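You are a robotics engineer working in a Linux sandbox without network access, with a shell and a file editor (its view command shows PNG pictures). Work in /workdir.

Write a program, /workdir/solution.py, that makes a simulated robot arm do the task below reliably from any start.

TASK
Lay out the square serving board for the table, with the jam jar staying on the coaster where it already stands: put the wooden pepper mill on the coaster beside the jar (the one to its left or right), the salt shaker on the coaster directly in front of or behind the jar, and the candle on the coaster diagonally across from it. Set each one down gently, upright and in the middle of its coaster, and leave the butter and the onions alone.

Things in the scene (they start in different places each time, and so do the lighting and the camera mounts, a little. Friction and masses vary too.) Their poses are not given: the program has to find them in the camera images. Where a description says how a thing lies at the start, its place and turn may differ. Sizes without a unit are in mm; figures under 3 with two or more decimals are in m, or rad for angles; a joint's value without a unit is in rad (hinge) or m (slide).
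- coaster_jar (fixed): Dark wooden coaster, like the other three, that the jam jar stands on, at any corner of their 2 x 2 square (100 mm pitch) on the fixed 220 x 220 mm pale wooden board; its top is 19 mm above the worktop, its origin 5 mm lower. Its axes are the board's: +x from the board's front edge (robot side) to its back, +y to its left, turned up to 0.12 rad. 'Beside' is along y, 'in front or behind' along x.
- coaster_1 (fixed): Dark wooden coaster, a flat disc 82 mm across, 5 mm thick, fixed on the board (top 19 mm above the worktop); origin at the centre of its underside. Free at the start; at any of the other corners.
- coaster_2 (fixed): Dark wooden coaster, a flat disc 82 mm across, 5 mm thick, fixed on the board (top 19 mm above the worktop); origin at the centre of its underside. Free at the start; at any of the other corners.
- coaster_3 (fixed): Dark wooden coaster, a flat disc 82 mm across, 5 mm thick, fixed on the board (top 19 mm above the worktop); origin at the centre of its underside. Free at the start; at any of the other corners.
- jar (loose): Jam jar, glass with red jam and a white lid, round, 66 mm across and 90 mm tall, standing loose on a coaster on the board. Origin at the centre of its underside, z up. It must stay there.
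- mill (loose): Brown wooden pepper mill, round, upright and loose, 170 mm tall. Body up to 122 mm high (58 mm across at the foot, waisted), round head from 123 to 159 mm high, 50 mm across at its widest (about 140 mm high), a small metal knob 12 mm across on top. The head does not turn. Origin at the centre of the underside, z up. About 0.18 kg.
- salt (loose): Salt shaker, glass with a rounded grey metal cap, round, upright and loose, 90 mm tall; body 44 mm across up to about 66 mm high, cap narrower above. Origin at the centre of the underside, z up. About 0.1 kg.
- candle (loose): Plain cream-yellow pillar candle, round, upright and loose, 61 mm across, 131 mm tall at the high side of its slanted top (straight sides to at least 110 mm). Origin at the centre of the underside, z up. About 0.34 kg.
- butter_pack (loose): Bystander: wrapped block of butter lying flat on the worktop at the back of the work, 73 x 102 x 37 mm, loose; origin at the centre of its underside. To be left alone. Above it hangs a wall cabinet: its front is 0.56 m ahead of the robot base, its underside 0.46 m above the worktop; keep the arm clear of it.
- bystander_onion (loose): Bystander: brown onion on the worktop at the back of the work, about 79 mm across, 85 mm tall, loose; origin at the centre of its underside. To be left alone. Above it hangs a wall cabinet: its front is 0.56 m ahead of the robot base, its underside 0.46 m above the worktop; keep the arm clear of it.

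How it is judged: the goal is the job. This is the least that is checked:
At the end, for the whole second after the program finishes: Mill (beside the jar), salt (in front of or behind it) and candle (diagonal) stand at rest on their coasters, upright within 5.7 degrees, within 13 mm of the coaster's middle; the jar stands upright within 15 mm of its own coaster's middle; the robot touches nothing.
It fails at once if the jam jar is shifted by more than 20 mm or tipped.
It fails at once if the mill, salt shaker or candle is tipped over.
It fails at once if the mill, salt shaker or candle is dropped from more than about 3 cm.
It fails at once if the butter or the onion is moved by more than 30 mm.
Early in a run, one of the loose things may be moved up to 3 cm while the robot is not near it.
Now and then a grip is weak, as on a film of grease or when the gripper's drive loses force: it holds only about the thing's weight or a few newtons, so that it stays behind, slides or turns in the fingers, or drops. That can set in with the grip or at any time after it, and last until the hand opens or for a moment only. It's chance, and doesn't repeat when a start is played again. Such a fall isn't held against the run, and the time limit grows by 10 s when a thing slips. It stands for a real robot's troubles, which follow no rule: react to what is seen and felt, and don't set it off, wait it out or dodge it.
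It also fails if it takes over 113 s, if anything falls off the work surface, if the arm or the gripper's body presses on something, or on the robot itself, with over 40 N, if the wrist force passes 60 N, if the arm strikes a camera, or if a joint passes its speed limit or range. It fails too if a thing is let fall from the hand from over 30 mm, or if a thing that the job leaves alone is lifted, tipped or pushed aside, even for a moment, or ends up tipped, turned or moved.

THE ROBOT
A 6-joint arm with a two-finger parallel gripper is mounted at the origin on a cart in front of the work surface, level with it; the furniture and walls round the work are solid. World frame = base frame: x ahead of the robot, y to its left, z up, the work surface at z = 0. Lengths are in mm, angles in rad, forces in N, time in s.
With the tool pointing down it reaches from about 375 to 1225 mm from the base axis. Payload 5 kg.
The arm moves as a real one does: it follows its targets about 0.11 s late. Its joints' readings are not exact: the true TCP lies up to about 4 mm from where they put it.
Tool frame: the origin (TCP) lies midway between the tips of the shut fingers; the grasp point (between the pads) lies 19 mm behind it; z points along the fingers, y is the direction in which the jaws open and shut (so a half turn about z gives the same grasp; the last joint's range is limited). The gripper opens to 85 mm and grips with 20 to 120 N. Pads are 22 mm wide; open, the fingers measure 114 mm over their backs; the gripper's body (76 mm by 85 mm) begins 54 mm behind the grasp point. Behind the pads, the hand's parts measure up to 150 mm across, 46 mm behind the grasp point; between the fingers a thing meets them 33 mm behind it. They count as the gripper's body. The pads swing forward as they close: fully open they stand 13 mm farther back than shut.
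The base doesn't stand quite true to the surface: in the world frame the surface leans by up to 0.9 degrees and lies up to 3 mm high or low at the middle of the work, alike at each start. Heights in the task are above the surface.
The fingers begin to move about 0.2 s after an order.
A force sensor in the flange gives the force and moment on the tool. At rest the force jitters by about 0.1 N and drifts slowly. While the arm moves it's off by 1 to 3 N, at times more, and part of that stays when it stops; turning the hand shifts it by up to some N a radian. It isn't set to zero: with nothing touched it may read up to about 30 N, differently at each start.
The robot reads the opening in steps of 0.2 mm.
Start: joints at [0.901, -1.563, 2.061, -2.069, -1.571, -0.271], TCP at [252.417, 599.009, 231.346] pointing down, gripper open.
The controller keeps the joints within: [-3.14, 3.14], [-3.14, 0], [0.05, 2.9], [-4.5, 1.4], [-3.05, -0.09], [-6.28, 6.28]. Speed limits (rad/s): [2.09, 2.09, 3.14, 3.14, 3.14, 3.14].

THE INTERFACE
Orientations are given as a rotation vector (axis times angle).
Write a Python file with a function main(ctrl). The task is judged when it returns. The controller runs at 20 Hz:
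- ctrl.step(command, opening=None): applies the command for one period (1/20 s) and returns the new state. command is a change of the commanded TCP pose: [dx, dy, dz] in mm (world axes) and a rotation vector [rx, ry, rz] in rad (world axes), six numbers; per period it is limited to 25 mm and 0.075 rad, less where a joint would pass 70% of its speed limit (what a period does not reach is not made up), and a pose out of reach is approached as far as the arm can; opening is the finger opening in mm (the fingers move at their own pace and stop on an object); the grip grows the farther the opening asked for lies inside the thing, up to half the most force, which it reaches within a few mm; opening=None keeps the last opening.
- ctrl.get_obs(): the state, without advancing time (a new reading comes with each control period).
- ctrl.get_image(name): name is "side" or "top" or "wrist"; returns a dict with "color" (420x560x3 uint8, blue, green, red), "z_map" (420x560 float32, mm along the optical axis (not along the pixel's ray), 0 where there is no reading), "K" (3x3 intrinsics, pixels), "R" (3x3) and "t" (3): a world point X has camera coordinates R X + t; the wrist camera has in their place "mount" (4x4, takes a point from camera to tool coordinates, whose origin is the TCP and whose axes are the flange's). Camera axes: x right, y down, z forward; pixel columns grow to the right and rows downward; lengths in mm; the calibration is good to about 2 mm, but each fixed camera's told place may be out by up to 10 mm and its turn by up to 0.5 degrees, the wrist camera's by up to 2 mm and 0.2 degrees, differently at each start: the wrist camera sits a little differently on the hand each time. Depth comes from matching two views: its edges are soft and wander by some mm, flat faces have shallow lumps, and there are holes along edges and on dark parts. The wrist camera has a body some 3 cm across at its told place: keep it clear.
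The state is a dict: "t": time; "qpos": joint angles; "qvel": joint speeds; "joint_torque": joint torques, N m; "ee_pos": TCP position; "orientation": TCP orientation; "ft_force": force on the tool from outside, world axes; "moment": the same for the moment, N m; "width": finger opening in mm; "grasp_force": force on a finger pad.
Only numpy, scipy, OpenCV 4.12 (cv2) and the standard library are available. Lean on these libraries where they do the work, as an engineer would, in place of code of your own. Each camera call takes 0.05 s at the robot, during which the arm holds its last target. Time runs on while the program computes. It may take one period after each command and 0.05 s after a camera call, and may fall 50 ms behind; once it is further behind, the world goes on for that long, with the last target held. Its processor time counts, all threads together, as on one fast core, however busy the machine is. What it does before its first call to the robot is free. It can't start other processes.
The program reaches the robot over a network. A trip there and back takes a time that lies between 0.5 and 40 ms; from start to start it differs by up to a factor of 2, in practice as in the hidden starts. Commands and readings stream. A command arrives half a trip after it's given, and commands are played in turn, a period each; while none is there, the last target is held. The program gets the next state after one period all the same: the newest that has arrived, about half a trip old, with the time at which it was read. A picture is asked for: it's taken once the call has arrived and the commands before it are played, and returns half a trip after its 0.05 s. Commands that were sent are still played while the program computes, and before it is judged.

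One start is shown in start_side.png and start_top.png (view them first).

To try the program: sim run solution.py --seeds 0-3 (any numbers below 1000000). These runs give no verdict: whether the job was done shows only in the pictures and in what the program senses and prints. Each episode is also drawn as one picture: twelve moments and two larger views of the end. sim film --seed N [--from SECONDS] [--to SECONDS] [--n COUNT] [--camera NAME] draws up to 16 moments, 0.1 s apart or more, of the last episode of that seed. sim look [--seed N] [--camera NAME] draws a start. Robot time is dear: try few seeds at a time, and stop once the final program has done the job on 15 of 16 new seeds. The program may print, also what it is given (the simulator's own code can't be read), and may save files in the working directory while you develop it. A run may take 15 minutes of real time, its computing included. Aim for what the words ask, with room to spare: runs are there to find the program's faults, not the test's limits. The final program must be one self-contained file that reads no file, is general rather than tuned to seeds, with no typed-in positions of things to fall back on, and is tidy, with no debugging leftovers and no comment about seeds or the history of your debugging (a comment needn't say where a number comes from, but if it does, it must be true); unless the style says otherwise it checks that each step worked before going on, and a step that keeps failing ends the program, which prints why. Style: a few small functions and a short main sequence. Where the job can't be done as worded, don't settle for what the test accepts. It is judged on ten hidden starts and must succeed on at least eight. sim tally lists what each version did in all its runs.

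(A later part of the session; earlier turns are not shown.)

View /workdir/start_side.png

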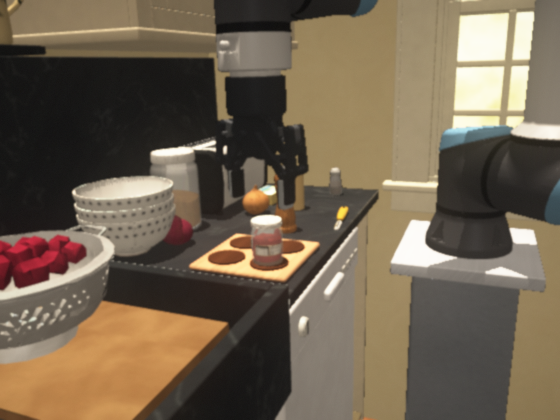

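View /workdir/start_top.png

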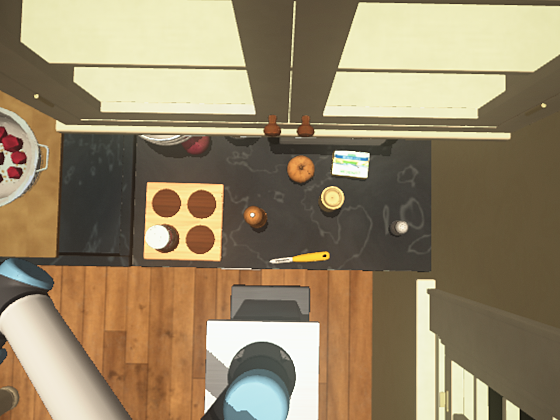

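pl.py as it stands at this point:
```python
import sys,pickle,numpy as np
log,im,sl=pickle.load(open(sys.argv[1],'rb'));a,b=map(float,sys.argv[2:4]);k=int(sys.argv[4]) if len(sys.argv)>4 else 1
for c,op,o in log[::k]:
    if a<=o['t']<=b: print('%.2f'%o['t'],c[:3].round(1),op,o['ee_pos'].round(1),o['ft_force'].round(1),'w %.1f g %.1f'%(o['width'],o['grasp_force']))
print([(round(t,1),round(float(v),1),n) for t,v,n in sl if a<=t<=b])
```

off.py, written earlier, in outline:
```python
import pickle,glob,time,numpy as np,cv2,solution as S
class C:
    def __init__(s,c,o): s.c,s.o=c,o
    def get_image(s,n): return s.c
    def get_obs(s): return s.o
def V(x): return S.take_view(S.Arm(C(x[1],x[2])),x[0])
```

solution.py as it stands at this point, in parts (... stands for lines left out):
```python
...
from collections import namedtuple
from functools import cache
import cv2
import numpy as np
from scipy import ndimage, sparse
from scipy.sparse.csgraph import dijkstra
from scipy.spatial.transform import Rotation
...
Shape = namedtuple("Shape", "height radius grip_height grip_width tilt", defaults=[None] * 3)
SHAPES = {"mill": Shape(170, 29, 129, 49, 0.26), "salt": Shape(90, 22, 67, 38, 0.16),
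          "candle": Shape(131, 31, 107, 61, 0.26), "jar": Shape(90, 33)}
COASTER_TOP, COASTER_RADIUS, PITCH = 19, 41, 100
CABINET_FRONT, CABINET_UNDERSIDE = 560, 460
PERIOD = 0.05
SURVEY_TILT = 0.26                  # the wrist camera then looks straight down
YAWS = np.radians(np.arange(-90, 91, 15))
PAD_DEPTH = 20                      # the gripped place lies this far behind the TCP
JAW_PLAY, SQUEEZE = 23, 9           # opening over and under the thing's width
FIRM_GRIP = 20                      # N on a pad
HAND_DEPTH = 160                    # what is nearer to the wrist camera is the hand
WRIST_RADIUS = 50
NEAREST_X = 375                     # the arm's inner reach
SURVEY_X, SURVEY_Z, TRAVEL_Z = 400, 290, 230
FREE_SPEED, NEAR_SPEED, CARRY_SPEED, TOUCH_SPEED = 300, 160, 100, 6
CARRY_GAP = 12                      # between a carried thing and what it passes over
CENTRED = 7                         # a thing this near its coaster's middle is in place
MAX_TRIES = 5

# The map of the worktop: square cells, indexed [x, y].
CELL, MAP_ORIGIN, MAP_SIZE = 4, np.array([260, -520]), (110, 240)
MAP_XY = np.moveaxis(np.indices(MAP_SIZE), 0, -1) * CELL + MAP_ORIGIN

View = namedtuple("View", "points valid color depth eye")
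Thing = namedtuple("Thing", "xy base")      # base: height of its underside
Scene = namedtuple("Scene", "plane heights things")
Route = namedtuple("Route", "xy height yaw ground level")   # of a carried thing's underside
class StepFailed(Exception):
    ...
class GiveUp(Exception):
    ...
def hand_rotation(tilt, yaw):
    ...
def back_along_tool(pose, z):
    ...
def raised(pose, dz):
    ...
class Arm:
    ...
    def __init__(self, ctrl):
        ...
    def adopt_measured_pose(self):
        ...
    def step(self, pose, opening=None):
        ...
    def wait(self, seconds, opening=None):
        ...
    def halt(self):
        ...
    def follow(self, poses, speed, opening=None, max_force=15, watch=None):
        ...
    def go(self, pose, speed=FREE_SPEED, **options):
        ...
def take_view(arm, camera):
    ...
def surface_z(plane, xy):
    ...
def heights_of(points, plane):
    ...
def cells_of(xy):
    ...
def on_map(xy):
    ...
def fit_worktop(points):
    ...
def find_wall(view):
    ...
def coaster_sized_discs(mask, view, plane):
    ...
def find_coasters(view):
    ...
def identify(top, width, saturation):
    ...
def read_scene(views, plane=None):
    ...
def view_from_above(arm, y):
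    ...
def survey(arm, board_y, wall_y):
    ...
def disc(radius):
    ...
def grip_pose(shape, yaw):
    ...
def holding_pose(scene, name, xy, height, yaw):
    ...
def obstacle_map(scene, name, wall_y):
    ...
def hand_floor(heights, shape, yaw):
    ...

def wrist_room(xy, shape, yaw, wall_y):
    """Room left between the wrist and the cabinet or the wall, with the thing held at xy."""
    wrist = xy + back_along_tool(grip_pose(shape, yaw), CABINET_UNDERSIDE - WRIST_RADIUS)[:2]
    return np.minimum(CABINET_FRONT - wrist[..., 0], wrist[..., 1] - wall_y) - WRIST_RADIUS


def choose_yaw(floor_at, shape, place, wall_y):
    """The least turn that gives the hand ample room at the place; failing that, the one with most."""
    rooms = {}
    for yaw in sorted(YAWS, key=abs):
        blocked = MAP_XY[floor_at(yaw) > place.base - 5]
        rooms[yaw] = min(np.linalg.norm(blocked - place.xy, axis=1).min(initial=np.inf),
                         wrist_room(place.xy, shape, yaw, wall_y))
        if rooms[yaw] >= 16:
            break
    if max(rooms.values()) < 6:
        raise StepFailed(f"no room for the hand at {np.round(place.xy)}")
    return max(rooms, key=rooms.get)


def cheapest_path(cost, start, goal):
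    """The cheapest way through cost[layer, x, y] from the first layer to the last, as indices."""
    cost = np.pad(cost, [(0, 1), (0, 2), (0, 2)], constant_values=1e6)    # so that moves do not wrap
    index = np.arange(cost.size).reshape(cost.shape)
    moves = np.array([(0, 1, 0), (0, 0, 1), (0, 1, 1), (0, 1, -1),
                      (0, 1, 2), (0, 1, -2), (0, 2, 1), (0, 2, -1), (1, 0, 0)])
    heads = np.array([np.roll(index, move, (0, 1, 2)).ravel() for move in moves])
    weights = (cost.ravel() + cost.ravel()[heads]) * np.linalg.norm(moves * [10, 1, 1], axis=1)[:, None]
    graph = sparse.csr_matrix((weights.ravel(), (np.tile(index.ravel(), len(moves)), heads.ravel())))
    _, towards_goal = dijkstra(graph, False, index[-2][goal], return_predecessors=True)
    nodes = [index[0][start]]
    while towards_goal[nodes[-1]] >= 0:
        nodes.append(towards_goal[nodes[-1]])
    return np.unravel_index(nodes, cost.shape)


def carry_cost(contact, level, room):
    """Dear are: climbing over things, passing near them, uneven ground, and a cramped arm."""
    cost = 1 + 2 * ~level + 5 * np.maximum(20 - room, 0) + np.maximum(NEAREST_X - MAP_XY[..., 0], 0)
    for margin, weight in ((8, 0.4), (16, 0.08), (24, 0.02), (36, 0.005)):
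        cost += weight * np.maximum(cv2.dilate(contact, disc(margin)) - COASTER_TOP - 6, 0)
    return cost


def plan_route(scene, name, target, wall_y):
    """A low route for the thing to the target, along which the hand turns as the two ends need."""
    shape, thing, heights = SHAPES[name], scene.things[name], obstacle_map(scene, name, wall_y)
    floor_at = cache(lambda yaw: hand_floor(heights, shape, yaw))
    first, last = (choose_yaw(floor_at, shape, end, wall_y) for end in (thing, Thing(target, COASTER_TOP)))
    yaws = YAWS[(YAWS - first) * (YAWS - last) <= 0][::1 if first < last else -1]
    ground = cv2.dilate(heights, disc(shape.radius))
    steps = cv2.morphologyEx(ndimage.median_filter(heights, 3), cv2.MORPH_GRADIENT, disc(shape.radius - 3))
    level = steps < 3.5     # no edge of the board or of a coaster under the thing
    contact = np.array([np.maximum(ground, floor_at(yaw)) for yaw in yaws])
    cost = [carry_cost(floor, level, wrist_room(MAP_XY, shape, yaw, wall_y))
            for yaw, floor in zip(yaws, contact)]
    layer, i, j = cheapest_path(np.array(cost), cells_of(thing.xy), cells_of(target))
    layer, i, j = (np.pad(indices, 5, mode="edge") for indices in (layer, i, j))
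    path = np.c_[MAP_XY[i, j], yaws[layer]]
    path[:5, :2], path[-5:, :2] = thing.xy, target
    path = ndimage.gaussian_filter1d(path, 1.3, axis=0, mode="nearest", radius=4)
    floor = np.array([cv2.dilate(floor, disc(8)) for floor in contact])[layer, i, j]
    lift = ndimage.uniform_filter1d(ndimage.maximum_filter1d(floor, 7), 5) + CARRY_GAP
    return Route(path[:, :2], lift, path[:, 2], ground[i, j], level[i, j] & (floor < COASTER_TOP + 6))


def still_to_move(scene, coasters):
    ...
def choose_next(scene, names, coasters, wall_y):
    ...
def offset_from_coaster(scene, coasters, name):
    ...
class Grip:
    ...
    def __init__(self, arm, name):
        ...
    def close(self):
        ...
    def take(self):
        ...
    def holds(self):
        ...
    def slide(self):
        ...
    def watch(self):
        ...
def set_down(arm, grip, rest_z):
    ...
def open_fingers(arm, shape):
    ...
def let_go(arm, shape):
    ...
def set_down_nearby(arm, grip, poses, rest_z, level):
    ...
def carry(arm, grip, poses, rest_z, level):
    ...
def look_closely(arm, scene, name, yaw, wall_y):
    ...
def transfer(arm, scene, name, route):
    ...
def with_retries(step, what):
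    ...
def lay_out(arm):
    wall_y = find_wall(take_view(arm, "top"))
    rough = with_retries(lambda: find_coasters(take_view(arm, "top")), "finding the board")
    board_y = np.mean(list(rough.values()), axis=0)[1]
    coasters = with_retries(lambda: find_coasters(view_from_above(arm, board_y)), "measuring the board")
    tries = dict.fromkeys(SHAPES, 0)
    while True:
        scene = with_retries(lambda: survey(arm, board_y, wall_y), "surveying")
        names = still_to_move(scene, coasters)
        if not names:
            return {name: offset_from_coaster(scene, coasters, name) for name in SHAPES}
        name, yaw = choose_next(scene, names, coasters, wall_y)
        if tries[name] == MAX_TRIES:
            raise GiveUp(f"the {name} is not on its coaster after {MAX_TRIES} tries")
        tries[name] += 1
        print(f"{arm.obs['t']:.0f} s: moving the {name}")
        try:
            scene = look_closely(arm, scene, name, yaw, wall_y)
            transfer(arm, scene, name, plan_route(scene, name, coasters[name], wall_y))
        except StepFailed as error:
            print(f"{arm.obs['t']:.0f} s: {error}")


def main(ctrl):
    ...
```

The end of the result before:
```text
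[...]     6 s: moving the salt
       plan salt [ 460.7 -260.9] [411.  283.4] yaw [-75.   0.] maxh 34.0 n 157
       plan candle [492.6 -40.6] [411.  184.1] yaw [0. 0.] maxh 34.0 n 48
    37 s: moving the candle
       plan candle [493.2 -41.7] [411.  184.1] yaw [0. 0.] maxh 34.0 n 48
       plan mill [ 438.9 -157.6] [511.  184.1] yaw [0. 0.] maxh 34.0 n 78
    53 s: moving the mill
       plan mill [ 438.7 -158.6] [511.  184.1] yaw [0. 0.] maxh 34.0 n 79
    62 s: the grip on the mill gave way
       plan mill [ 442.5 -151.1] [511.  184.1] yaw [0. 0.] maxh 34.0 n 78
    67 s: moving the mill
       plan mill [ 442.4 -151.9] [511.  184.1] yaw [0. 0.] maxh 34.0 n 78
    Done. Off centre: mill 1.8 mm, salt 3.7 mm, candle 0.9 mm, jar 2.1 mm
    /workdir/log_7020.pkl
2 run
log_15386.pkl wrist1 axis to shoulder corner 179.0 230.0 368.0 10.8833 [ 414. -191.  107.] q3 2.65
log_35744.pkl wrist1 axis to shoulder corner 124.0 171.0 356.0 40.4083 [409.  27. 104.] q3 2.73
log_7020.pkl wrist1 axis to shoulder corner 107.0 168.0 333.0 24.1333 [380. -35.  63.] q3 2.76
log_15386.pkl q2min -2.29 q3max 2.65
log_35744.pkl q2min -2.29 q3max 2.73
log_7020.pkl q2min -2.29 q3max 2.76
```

```bash
cd /workdir; python3 pl.py log_15386.pkl 52.3 54 2 | cut -c1-100; python3 pl.py log_7020.pkl 57.4 59.6 2| cut -c1-100
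python3 - <<'E'
s=open('solution.py').read()
def rep(a,b):
    global s
    assert a in s,a
    s=s.replace(a,b)
i=s.index('def choose_yaw');j=s.index('def cheapest_path')
s=s[:i]+'''def choose_yaw(floor_at, shape, place, wall_y, preferred):
    """A yaw near the preferred one that leaves the hand ample room at the place, or as much as can be."""
    scores = {}
    for yaw in sorted(YAWS, key=lambda yaw: abs(yaw - preferred)):
        blocked = MAP_XY[floor_at(yaw) > place.base - 5]
        room = min(np.linalg.norm(blocked - place.xy, axis=1).min(initial=AMPLE_ROOM),
                   wrist_room(place.xy, shape, yaw, wall_y))
        if room >= LEAST_ROOM:
            scores[yaw] = room - 4 * abs(yaw - preferred)
        if room >= AMPLE_ROOM:
            break
    if not scores:
        raise StepFailed(f"no room for the hand at {np.round(place.xy)}")
    return max(scores, key=scores.get)


'''+s[j:]
rep("CENTRED = 7 ","LEAST_ROOM, AMPLE_ROOM = 6, 16      # round the open hand, where it takes or leaves a thing\nCENTRED = 7 ")
rep("def plan_route(scene, name, target, wall_y):","def plan_route(scene, name, target, wall_y, preferred_yaw=0.0):")
rep("    first, last = (choose_yaw(floor_at, shape, end, wall_y) for end in (thing, Thing(target, COASTER_TOP)))\n","    first = choose_yaw(floor_at, shape, thing, wall_y, preferred_yaw)\n    last = choose_yaw(floor_at, shape, Thing(target, COASTER_TOP), wall_y, 0.0)\n")
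rep("plan_route(scene, name, coasters[name], wall_y))","plan_route(scene, name, coasters[name], wall_y, yaw))")
open('solution.py','w').write(s)
E
python3 - <<'E'
from off import *
for f in sorted(glob.glob('log_*.pkl')):
    log,im,sl=pickle.load(open(f,'rb'))
    wall=S.find_wall(V(im[0]));co=S.find_coasters(V(im[2]));sc=S.read_scene([V(x) for x in im[3:] if x[2]['t']<7.2 and x[2]['ee_pos'][2]>280])
    n,y=S.choose_next(sc,S.still_to_move(sc,co),co,wall);print(n,y,S.plan_route(sc,n,co[n],wall,y).yaw[[0,-1]])
E
md5sum solution.py; sim run solution.py --seeds 200-207 | grep -v drawn
```

```text
52.36 [0. 0. 0.] None [459.7  24.4  45.1] [ 9.4 -7.3 10.9] w 33.5 g 58.6
52.46 [0. 0. 0.] None [459.9  24.2  45.3] [11.8 -8.6  6.6] w 34.4 g 33.3
52.56 [0. 0. 0.] None [459.7  24.4  45.1] [11.6 -8.6  6.6] w 35.3 g 21.4
52.66 [0. 0. 0.] None [459.7  24.4  45.1] [11.8 -8.9  6.3] w 35.3 g 21.0
52.83 [0.  0.  0.4] None [459.7  24.4  45.1] [12.2 -8.9  5.2] w 35.3 g 20.9
52.92 [0.  0.  1.4] None [459.5  24.5  45.5] [12.6 -9.2  1.8] w 35.3 g 18.6
53.02 [0. 0. 0.] None [459.5  24.4  46.9] [ 12.6 -11.5   7.9] w 33.3 g 61.0
53.12 [0. 0. 0.] None [459.5  24.5  47.3] [13.3 -9.1 -3.3] w 33.1 g 58.9
53.23 [0. 0. 0.] None [459.4  24.5  47.3] [13.5 -9.3 -3.1] w 33.1 g 58.9
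53.39 [0. 0. 0.] None [459.4  24.5  47.3] [13.3 -9.2 -3. ] w 33.1 g 58.9
53.49 [0. 0. 0.] None [459.4  24.5  47.3] [13.5 -9.1 -3. ] w 33.1 g 58.9
53.59 [ 0.   0.  -0.3] None [459.4  24.5  47.2] [13.1 -8.7 -0.4] w 33.1 g 59.3
53.69 [0.1 0.  0.7] None [459.8  24.4  47.1] [ 9.  -6.7 12.1] w 33.1 g 61.3
53.79 [0. 0. 0.] None [459.8  24.4  47.2] [12.  -9.2  0.8] w 33.1 g 59.6
53.89 [0. 0. 0.] None [459.7  24.4  47.2] [12.8 -9.9 -1.4] w 33.1 g 59.4
53.99 [0. 0. 0.] 61 [459.7  24.4  47.2] [ 12.8 -10.1  -1.3] w 33.1 g 59.4
[(53.2, 2.1, 4410)]
57.42 [0.  0.  0.1] None [ 443.8 -158.6  120.7] [6.8 0.9 7.1] w 46.8 g 61.5
57.52 [0. 0. 0.] None [ 443.8 -158.6  121. ] [6.5 0.9 6.8] w 46.8 g 61.5
57.62 [ 0.  -0.   0.2] None [ 443.7 -158.5  121. ] [6.7 1.  6.8] w 46.8 g 61.5
57.72 [0.9 0.6 1.4] None [ 443.7 -158.5  121.4] [6.2 0.7 6.2] w 46.8 g 61.5
57.88 [2.1 3.6 0.1] None [ 446.  -156.3  123.8] [ 5.8 -0.1  7.4] w 46.8 g 61.5
57.98 [2.3 4.4 0.1] None [ 448.6 -152.   124.2] [ 5.5 -0.3  6.3] w 46.6 g 49.3
58.08 [-5.  -9.4  0. ] None [ 452.7 -144.5  124.4] [6.8 3.6 6.1] w 46.4 g 61.3
58.17 [0. 0. 0.] None [ 451.7 -146.   124.5] [ 5.5 -0.   6.5] w 46.4 g 61.3
58.27 [0. 0. 0.] None [ 450.8 -148.   124.5] [6.4 0.5 6.8] w 46.4 g 61.3
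58.43 [ 0.   0.  -0.1] None [ 450.6 -148.3  124.5] [6.7 0.8 7. ] w 46.4 g 61.3
58.53 [ 0.   0.  -1.1] None [ 450.6 -148.3  124.3] [6.7 0.7 6.6] w 46.4 g 61.3
58.63 [ 0.   0.  -1.9] None [ 450.6 -148.4  122.8] [6.7 0.6 8. ] w 46.4 g 61.3
58.73 [ 0.   0.  -1.1] None [ 450.6 -148.3  119.7] [6.5 0.6 7.2] w 46.4 g 61.3
58.83 [ 0.   0.  -0.1] None [ 450.5 -148.3  117. ] [6.3 0.8 6.5] w 46.4 g 61.3
58.93 [0. 0. 0.] None [ 450.5 -148.3  116.1] [6.5 0.3 6.9] w 46.4 g 61.3
59.03 [0. 0. 0.] None [ 450.5 -148.3  115.9] [6.6 0.2 6.7] w 46.4 g 61.3
59.13 [ 0.   0.  -0.3] None [ 450.6 -148.3  115.9] [6.7 0.4 6.9] w 46.4 g 61.3
59.23 [ 0.   0.  -0.3] None [ 450.6 -148.3  115.4] [6.7 0.7 7. ] w 46.4 g 61.3
59.33 [ 0.   0.  -0.3] None [ 450.5 -148.3  114.8] [6.5 0.9 7.2] w 46.4 g 61.3
59.43 [ 0.   0.  -0.3] None [ 450.5 -148.3  114.2] [6.7 0.7 7.4] w 46.4 g 61.3
59.53 [ 0.   0.  -0.3] None [ 450.5 -148.3  113.6] [6.8 0.6 7.6] w 46.4 g 61.3
[(57.8, 0.6, 10862), (58.3, 2.9, 10862)]
mill 0.0 [0. 0.]
salt -0.7853981633974483 [-0.78539816  0.        ]
salt 0.7853981633974483 [0.78539816 0.        ]
a88b4531ba2c6ff639b2b4e8ef05fddf  solution.py
seed 200: ran (63.24 s, 1.43 s of it while the program computed)
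  peaks (forces smoothed over 0.04 s; joint_speed as a share of its limit): {'wrist_N': 13.9, 'joint_speed': 0.42}
  printed:
    8 s: moving the salt
    31 s: moving the mill
    47 s: moving the candle
    Done. Off centre: mill 1.4 mm, salt 2.6 mm, candle 1.5 mm, jar 2.9 mm
seed 201: ran (73.5 s, 3.77 s of it while the program computed)
  peaks (forces smoothed over 0.04 s; joint_speed as a share of its limit): {'wrist_N': 12.91, 'joint_speed': 0.44}
  printed:
    cannot move the salt now: no room for the hand at [ 368. -375.]
    7 s: moving the candle
    cannot move the salt now: no room for the hand at [ 368. -375.]
    26 s: moving the mill
    46 s: moving the salt
    Done. Off centre: mill 0.3 mm, salt 1.9 mm, candle 1.9 mm, jar 1.8 mm
seed 202: ran (69.36 s, 2.77 s of it while the program computed)
  peaks (forces smoothed over 0.04 s; joint_speed as a share of its limit): {'wrist_N': 10.8, 'joint_speed': 0.43}
  printed:
    7 s: moving the mill
    12 s: the grip on the mill is weak
    29 s: moving the candle
    47 s: moving the salt
    Done. Off centre: mill 1.2 mm, salt 3.2 mm, candle 2.1 mm, jar 3.9 mm
seed 203: ran (63.38 s, 1.57 s of it while the program computed)
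  peaks (forces smoothed over 0.04 s; joint_speed as a share of its limit): {'wrist_N': 14.5, 'joint_speed': 0.45}
  printed:
    7 s: moving the salt
    27 s: moving the candle
    46 s: moving the mill
    Done. Off centre: mill 0.6 mm, salt 1.8 mm, candle 0.5 mm, jar 1.4 mm
seed 204: ran (70.32 s, 2.3 s of it while the program computed)
  peaks (forces smoothed over 0.04 s; joint_speed as a share of its limit): {'wrist_N': 13.18, 'joint_speed': 0.45}
  printed:
    7 s: moving the mill
    11 s: the grip on the mill is weak
    31 s: moving the candle
    49 s: moving the salt
    55 s: the grip on the salt is weak
    Done. Off centre: mill 0.3 mm, salt 2.0 mm, candle 2.0 mm, jar 1.8 mm
seed 205: ran (61.67 s, 1.38 s of it while the program computed)
  peaks (forces smoothed over 0.04 s; joint_speed as a share of its limit): {'wrist_N': 12.99, 'joint_speed': 0.45}
  printed:
    7 s: moving the salt
    30 s: moving the candle
    46 s: moving the mill
    Done. Off centre: mill 0.9 mm, salt 3.9 mm, candle 1.8 mm, jar 2.5 mm
seed 206: ran (60.55 s, 2.16 s of it while the program computed)
  peaks (forces smoothed over 0.04 s; joint_speed as a share of its limit): {'wrist_N': 10.3, 'joint_speed': 0.43}
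  printed:
    6 s: moving the mill
    25 s: moving the candle
    43 s: moving the salt
    Done. Off centre: mill 1.1 mm, salt 1.7 mm, candle 2.8 mm, jar 2.3 mm
seed 207: ran (80.32 s, 2.73 s of it while the program computed)
  peaks (forces smoothed over 0.04 s; joint_speed as a share of its limit): {'wrist_N': 10.71, 'joint_speed': 0.5}
  printed:
    7 s: moving the mill
    no touchdown was felt with the mill
    20 s: the mill slid in the fingers
    25 s: moving the mill
    43 s: moving the candle
    60 s: moving the salt
    Done. Off centre: mill 1.8 mm, salt 2.0 mm, candle 0.8 mm, jar 1.3 mm
8 run
```

```bash
cd /workdir; sim film --seed 201 --from 47 --to 72 --n 16 --camera wrist; sim run solution.py --seeds 208-215 | grep -v drawn; md5sum solution.py; python3 -c "
import cv2,glob,numpy as np
ims=[]
for s in range(200,216):
    i=cv2.imread(sorted(glob.glob('pics/film_*_%d.png'%s))[-1]);a=i[675:1025,100:600].copy();cv2.putText(a,str(s),(5,25),0,.8,(0,255,255),2);ims.append(a)
cv2.imwrite('m.png',np.vstack([np.hstack(ims[k:k+4]) for k in range(0,16,4)]))"; ls pics | grep part; sim tally
```

View /workdir/m.png

```text
picture: /workdir/pics/part_3_201.png
seed 208: ran (85.2 s, 2.75 s of it while the program computed)
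  peaks (forces smoothed over 0.04 s; joint_speed as a share of its limit): {'wrist_N': 12.07, 'joint_speed': 0.45}
  printed:
    7 s: moving the mill
    31 s: moving the candle
    43 s: the candle slid in the fingers
    47 s: moving the candle
    64 s: moving the salt
    Done. Off centre: mill 2.0 mm, salt 2.7 mm, candle 2.6 mm, jar 1.9 mm
seed 209: ran (72.15 s, 2.04 s of it while the program computed)
  peaks (forces smoothed over 0.04 s; joint_speed as a share of its limit): {'wrist_N': 11.31, 'joint_speed': 0.44}
  printed:
    7 s: moving the salt
    43 s: moving the mill
    57 s: moving the candle
    Done. Off centre: mill 0.6 mm, salt 2.0 mm, candle 0.4 mm, jar 3.1 mm
seed 210: ran (65.72 s, 2.85 s of it while the program computed)
  peaks (forces smoothed over 0.04 s; joint_speed as a share of its limit): {'wrist_N': 13.07, 'joint_speed': 0.44}
  printed:
    7 s: moving the mill
    28 s: moving the candle
    47 s: moving the salt
    Done. Off centre: mill 1.3 mm, salt 3.5 mm, candle 2.7 mm, jar 3.6 mm
seed 211: ran (62.1 s, 1.38 s of it while the program computed)
  peaks (forces smoothed over 0.04 s; joint_speed as a share of its limit): {'wrist_N': 12.28, 'joint_speed': 0.42}
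  printed:
    8 s: moving the salt
    31 s: moving the candle
    46 s: moving the mill
    Done. Off centre: mill 0.6 mm, salt 3.9 mm, candle 1.5 mm, jar 3.6 mm
seed 212: ran (90.72 s, 3.86 s of it while the program computed)
  peaks (forces smoothed over 0.04 s; joint_speed as a share of its limit): {'wrist_N': 14.52, 'joint_speed': 0.49}
  printed:
    8 s: moving the mill
    29 s: moving the candle
    33 s: the grip on the candle is weak
    49 s: moving the salt
    60 s: the salt slid in the fingers
    67 s: moving the salt
    72 s: the grip on the salt is weak
    Done. Off centre: mill 0.3 mm, salt 1.9 mm, candle 1.4 mm, jar 2.0 mm
seed 213: ran (66.23 s, 2.36 s of it while the program computed)
  peaks (forces smoothed over 0.04 s; joint_speed as a share of its limit): {'wrist_N': 14.2, 'joint_speed': 0.46}
  printed:
    6 s: moving the mill
    25 s: moving the candle
    46 s: moving the salt
    Done. Off centre: mill 1.0 mm, salt 1.6 mm, candle 1.9 mm, jar 5.0 mm
seed 214: ran (70.08 s, 3.73 s of it while the program computed)
  peaks (forces smoothed over 0.04 s; joint_speed as a share of its limit): {'wrist_N': 10.7, 'joint_speed': 0.42}
  printed:
    8 s: moving the mill
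    27 s: moving the candle
    50 s: moving the salt
    Done. Off centre: mill 1.7 mm, salt 3.3 mm, candle 3.0 mm, jar 2.7 mm
seed 215: ran (90.63 s, 2.94 s of it while the program computed)
  peaks (forces smoothed over 0.04 s; joint_speed as a share of its limit): {'wrist_N': 14.73, 'joint_speed': 0.53}
  printed:
    6 s: moving the mill
    15 s: the grip on the mill gave way
    20 s: moving the mill
    39 s: moving the candle
    48 s: the candle slid in the fingers
    54 s: moving the candle
    73 s: moving the salt
    Done. Off centre: mill 1.7 mm, salt 0.5 mm, candle 1.2 mm, jar 3.8 mm
8 run
a88b4531ba2c6ff639b2b4e8ef05fddf  solution.py
part_0_7.png
part_1_7.png
part_2_2.png
part_3_201.png
version 1, probe.py: 1 runs, on seeds 0; peak wrist force 0 N, highest fall 0 mm, largest shift of a thing to be left alone 0 mm
version 2, probe.py: 2 runs, on seeds 2-3; peak wrist force 1 N, highest fall 0 mm, largest shift of a thing to be left alone 0 mm
version 3, dbg.py: 2 runs, on seeds 2-3; peak wrist force 12 N, highest fall 0 mm, largest shift of a thing to be left alone 0 mm
version 4, dbg.py: 4 runs, on seeds 0-3; peak wrist force 14 N, highest fall 0 mm, largest shift of a thing to be left alone 0 mm
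version 5, dbg.py: 7 runs, on seeds 0,4-9; peak wrist force 15 N, highest fall 0 mm, largest shift of a thing to be left alone 0 mm
version 6, dbg.py: 6 runs, on seeds 10-15; peak wrist force 40 N, highest fall 0 mm, largest shift of a thing to be left alone 0 mm
version 7, dbg.py: 2 runs, on seeds 12-13; peak wrist force 13 N, highest fall 0 mm, largest shift of a thing to be left alone 0 mm
version 8, inj.py: 2 runs, on seeds 2-3; peak wrist force 16 N, highest fall 9 mm, largest shift of a thing to be left alone 0 mm
version 9, solution.py: 4 runs, on seeds 100-103; peak wrist force 15 N, highest fall 0 mm, largest shift of a thing to be left alone 0 mm
version 10, dbg.py: 1 runs, on seeds 102; peak wrist force 13 N, highest fall 0 mm, largest shift of a thing to be left alone 0 mm
version 11, dbg.py: 3 runs, on seeds 102,104-105; peak wrist force 14 N, highest fall 0 mm, largest shift of a thing to be left alone 0 mm
version 12, solution.py as it stands: 16 runs, on seeds 200-215; peak wrist force 15 N, highest fall 1 mm, largest shift of a thing to be left alone 0 mm
```

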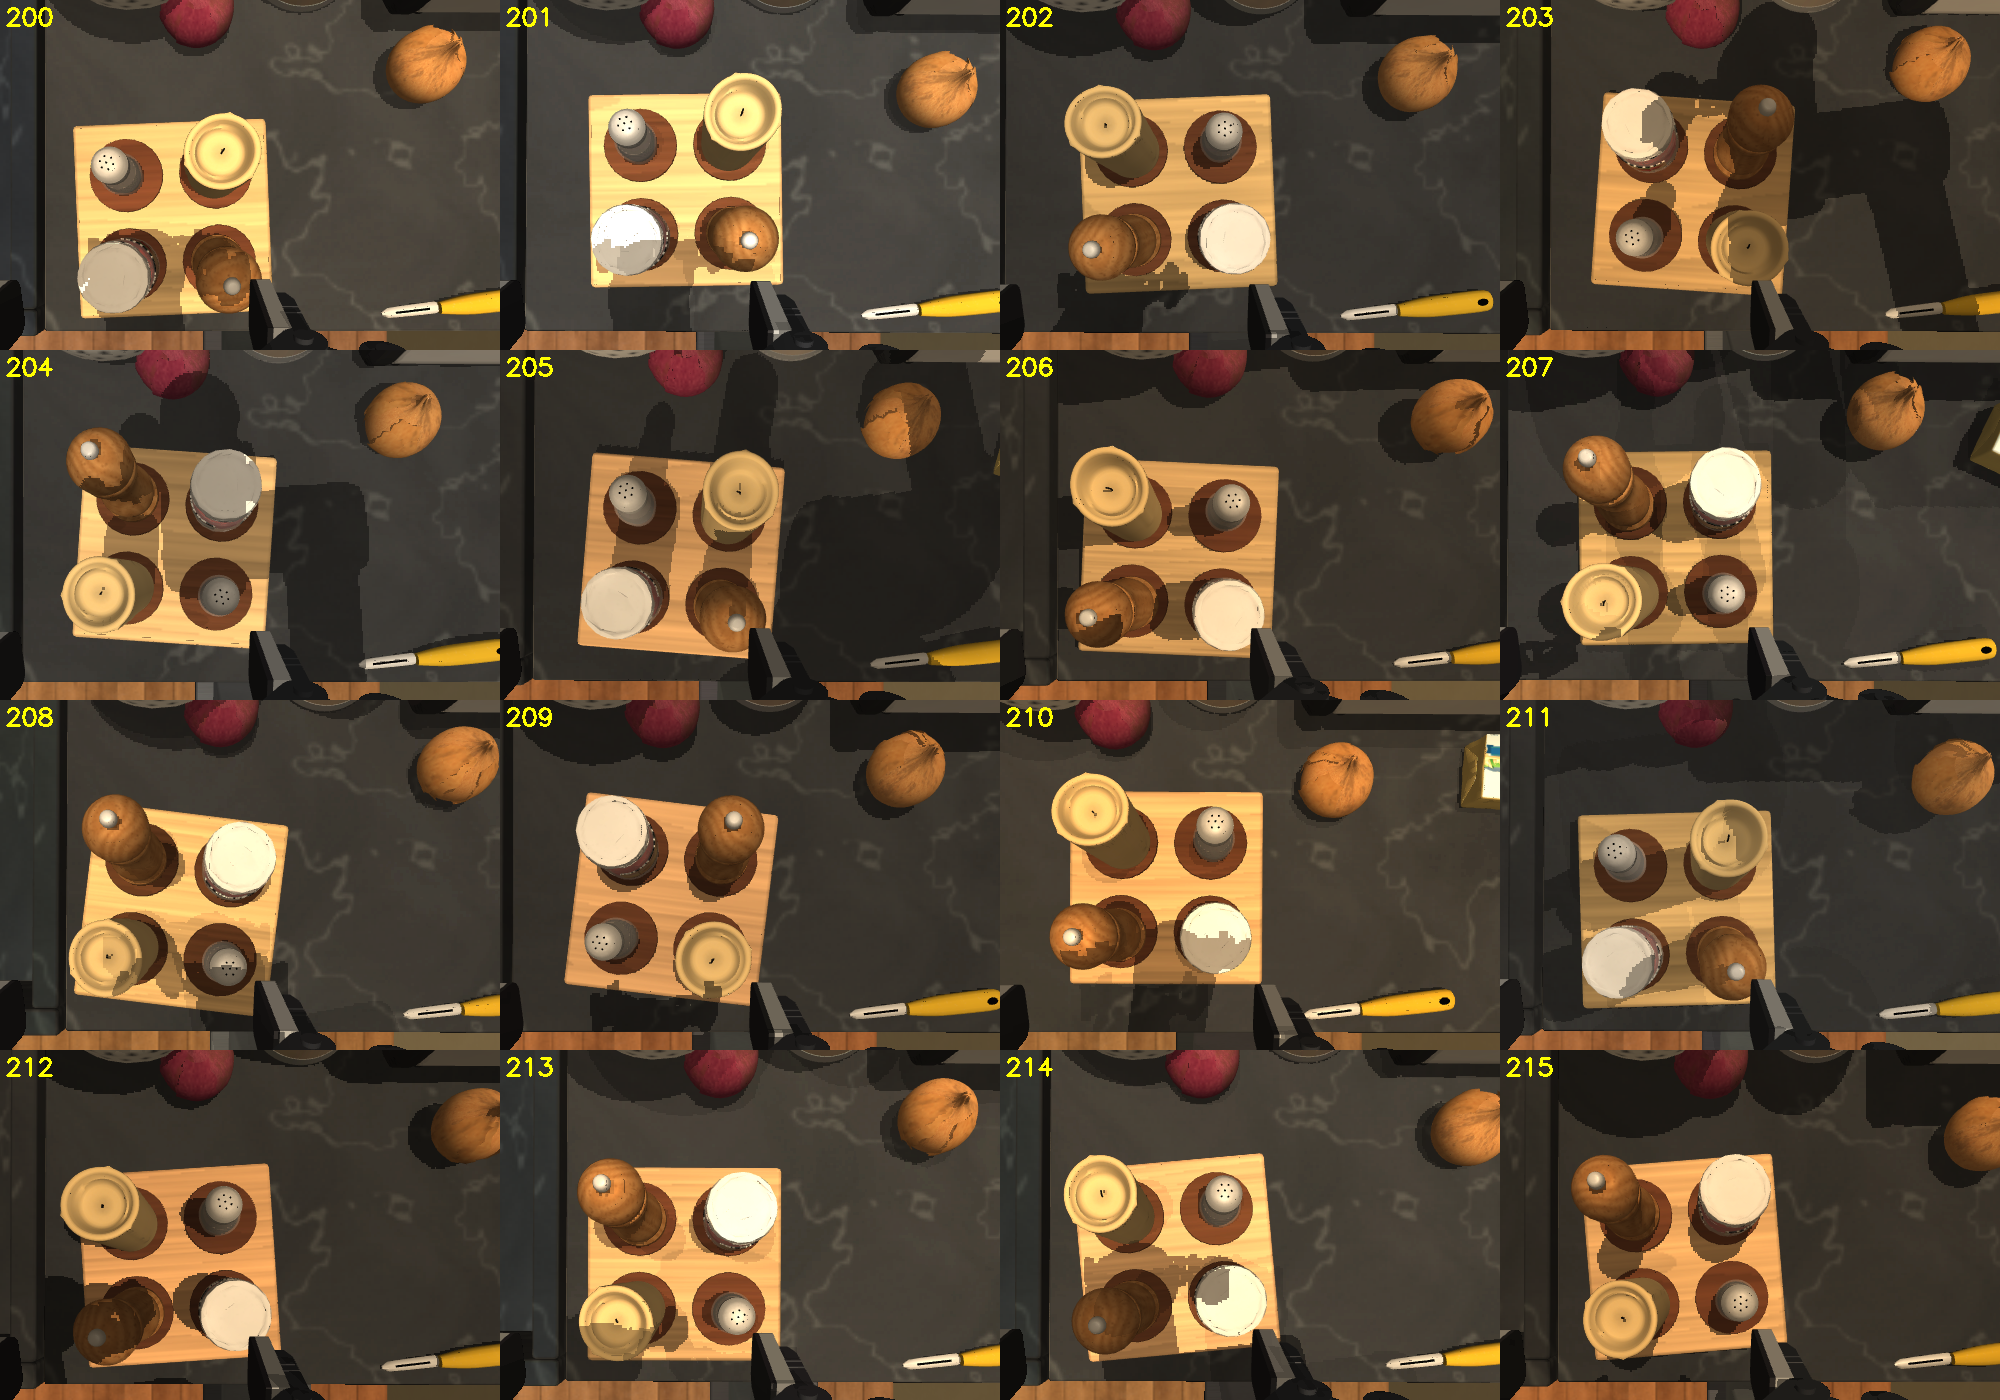

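View /workdir/pics/part_3_201.png

```bash
cd /workdir; sim film --seed 209 --from 8 --to 41 --n 16 --camera top; cp pics/part_4_209.png m.png; awk 'length>112' solution.py | wc -l; wc -l solution.py
```

View /workdir/m.png

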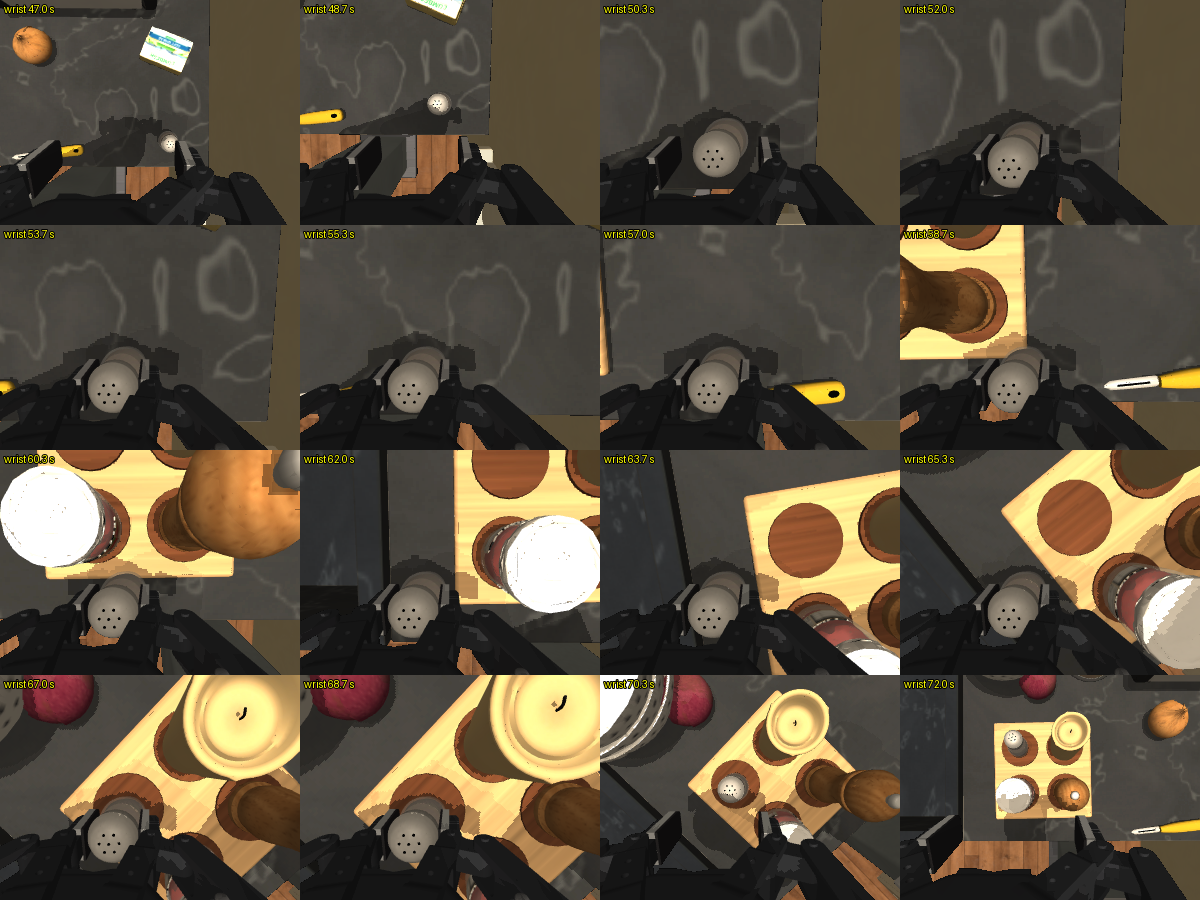

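```text
picture: /workdir/pics/part_4_209.png
0
606 solution.py
```

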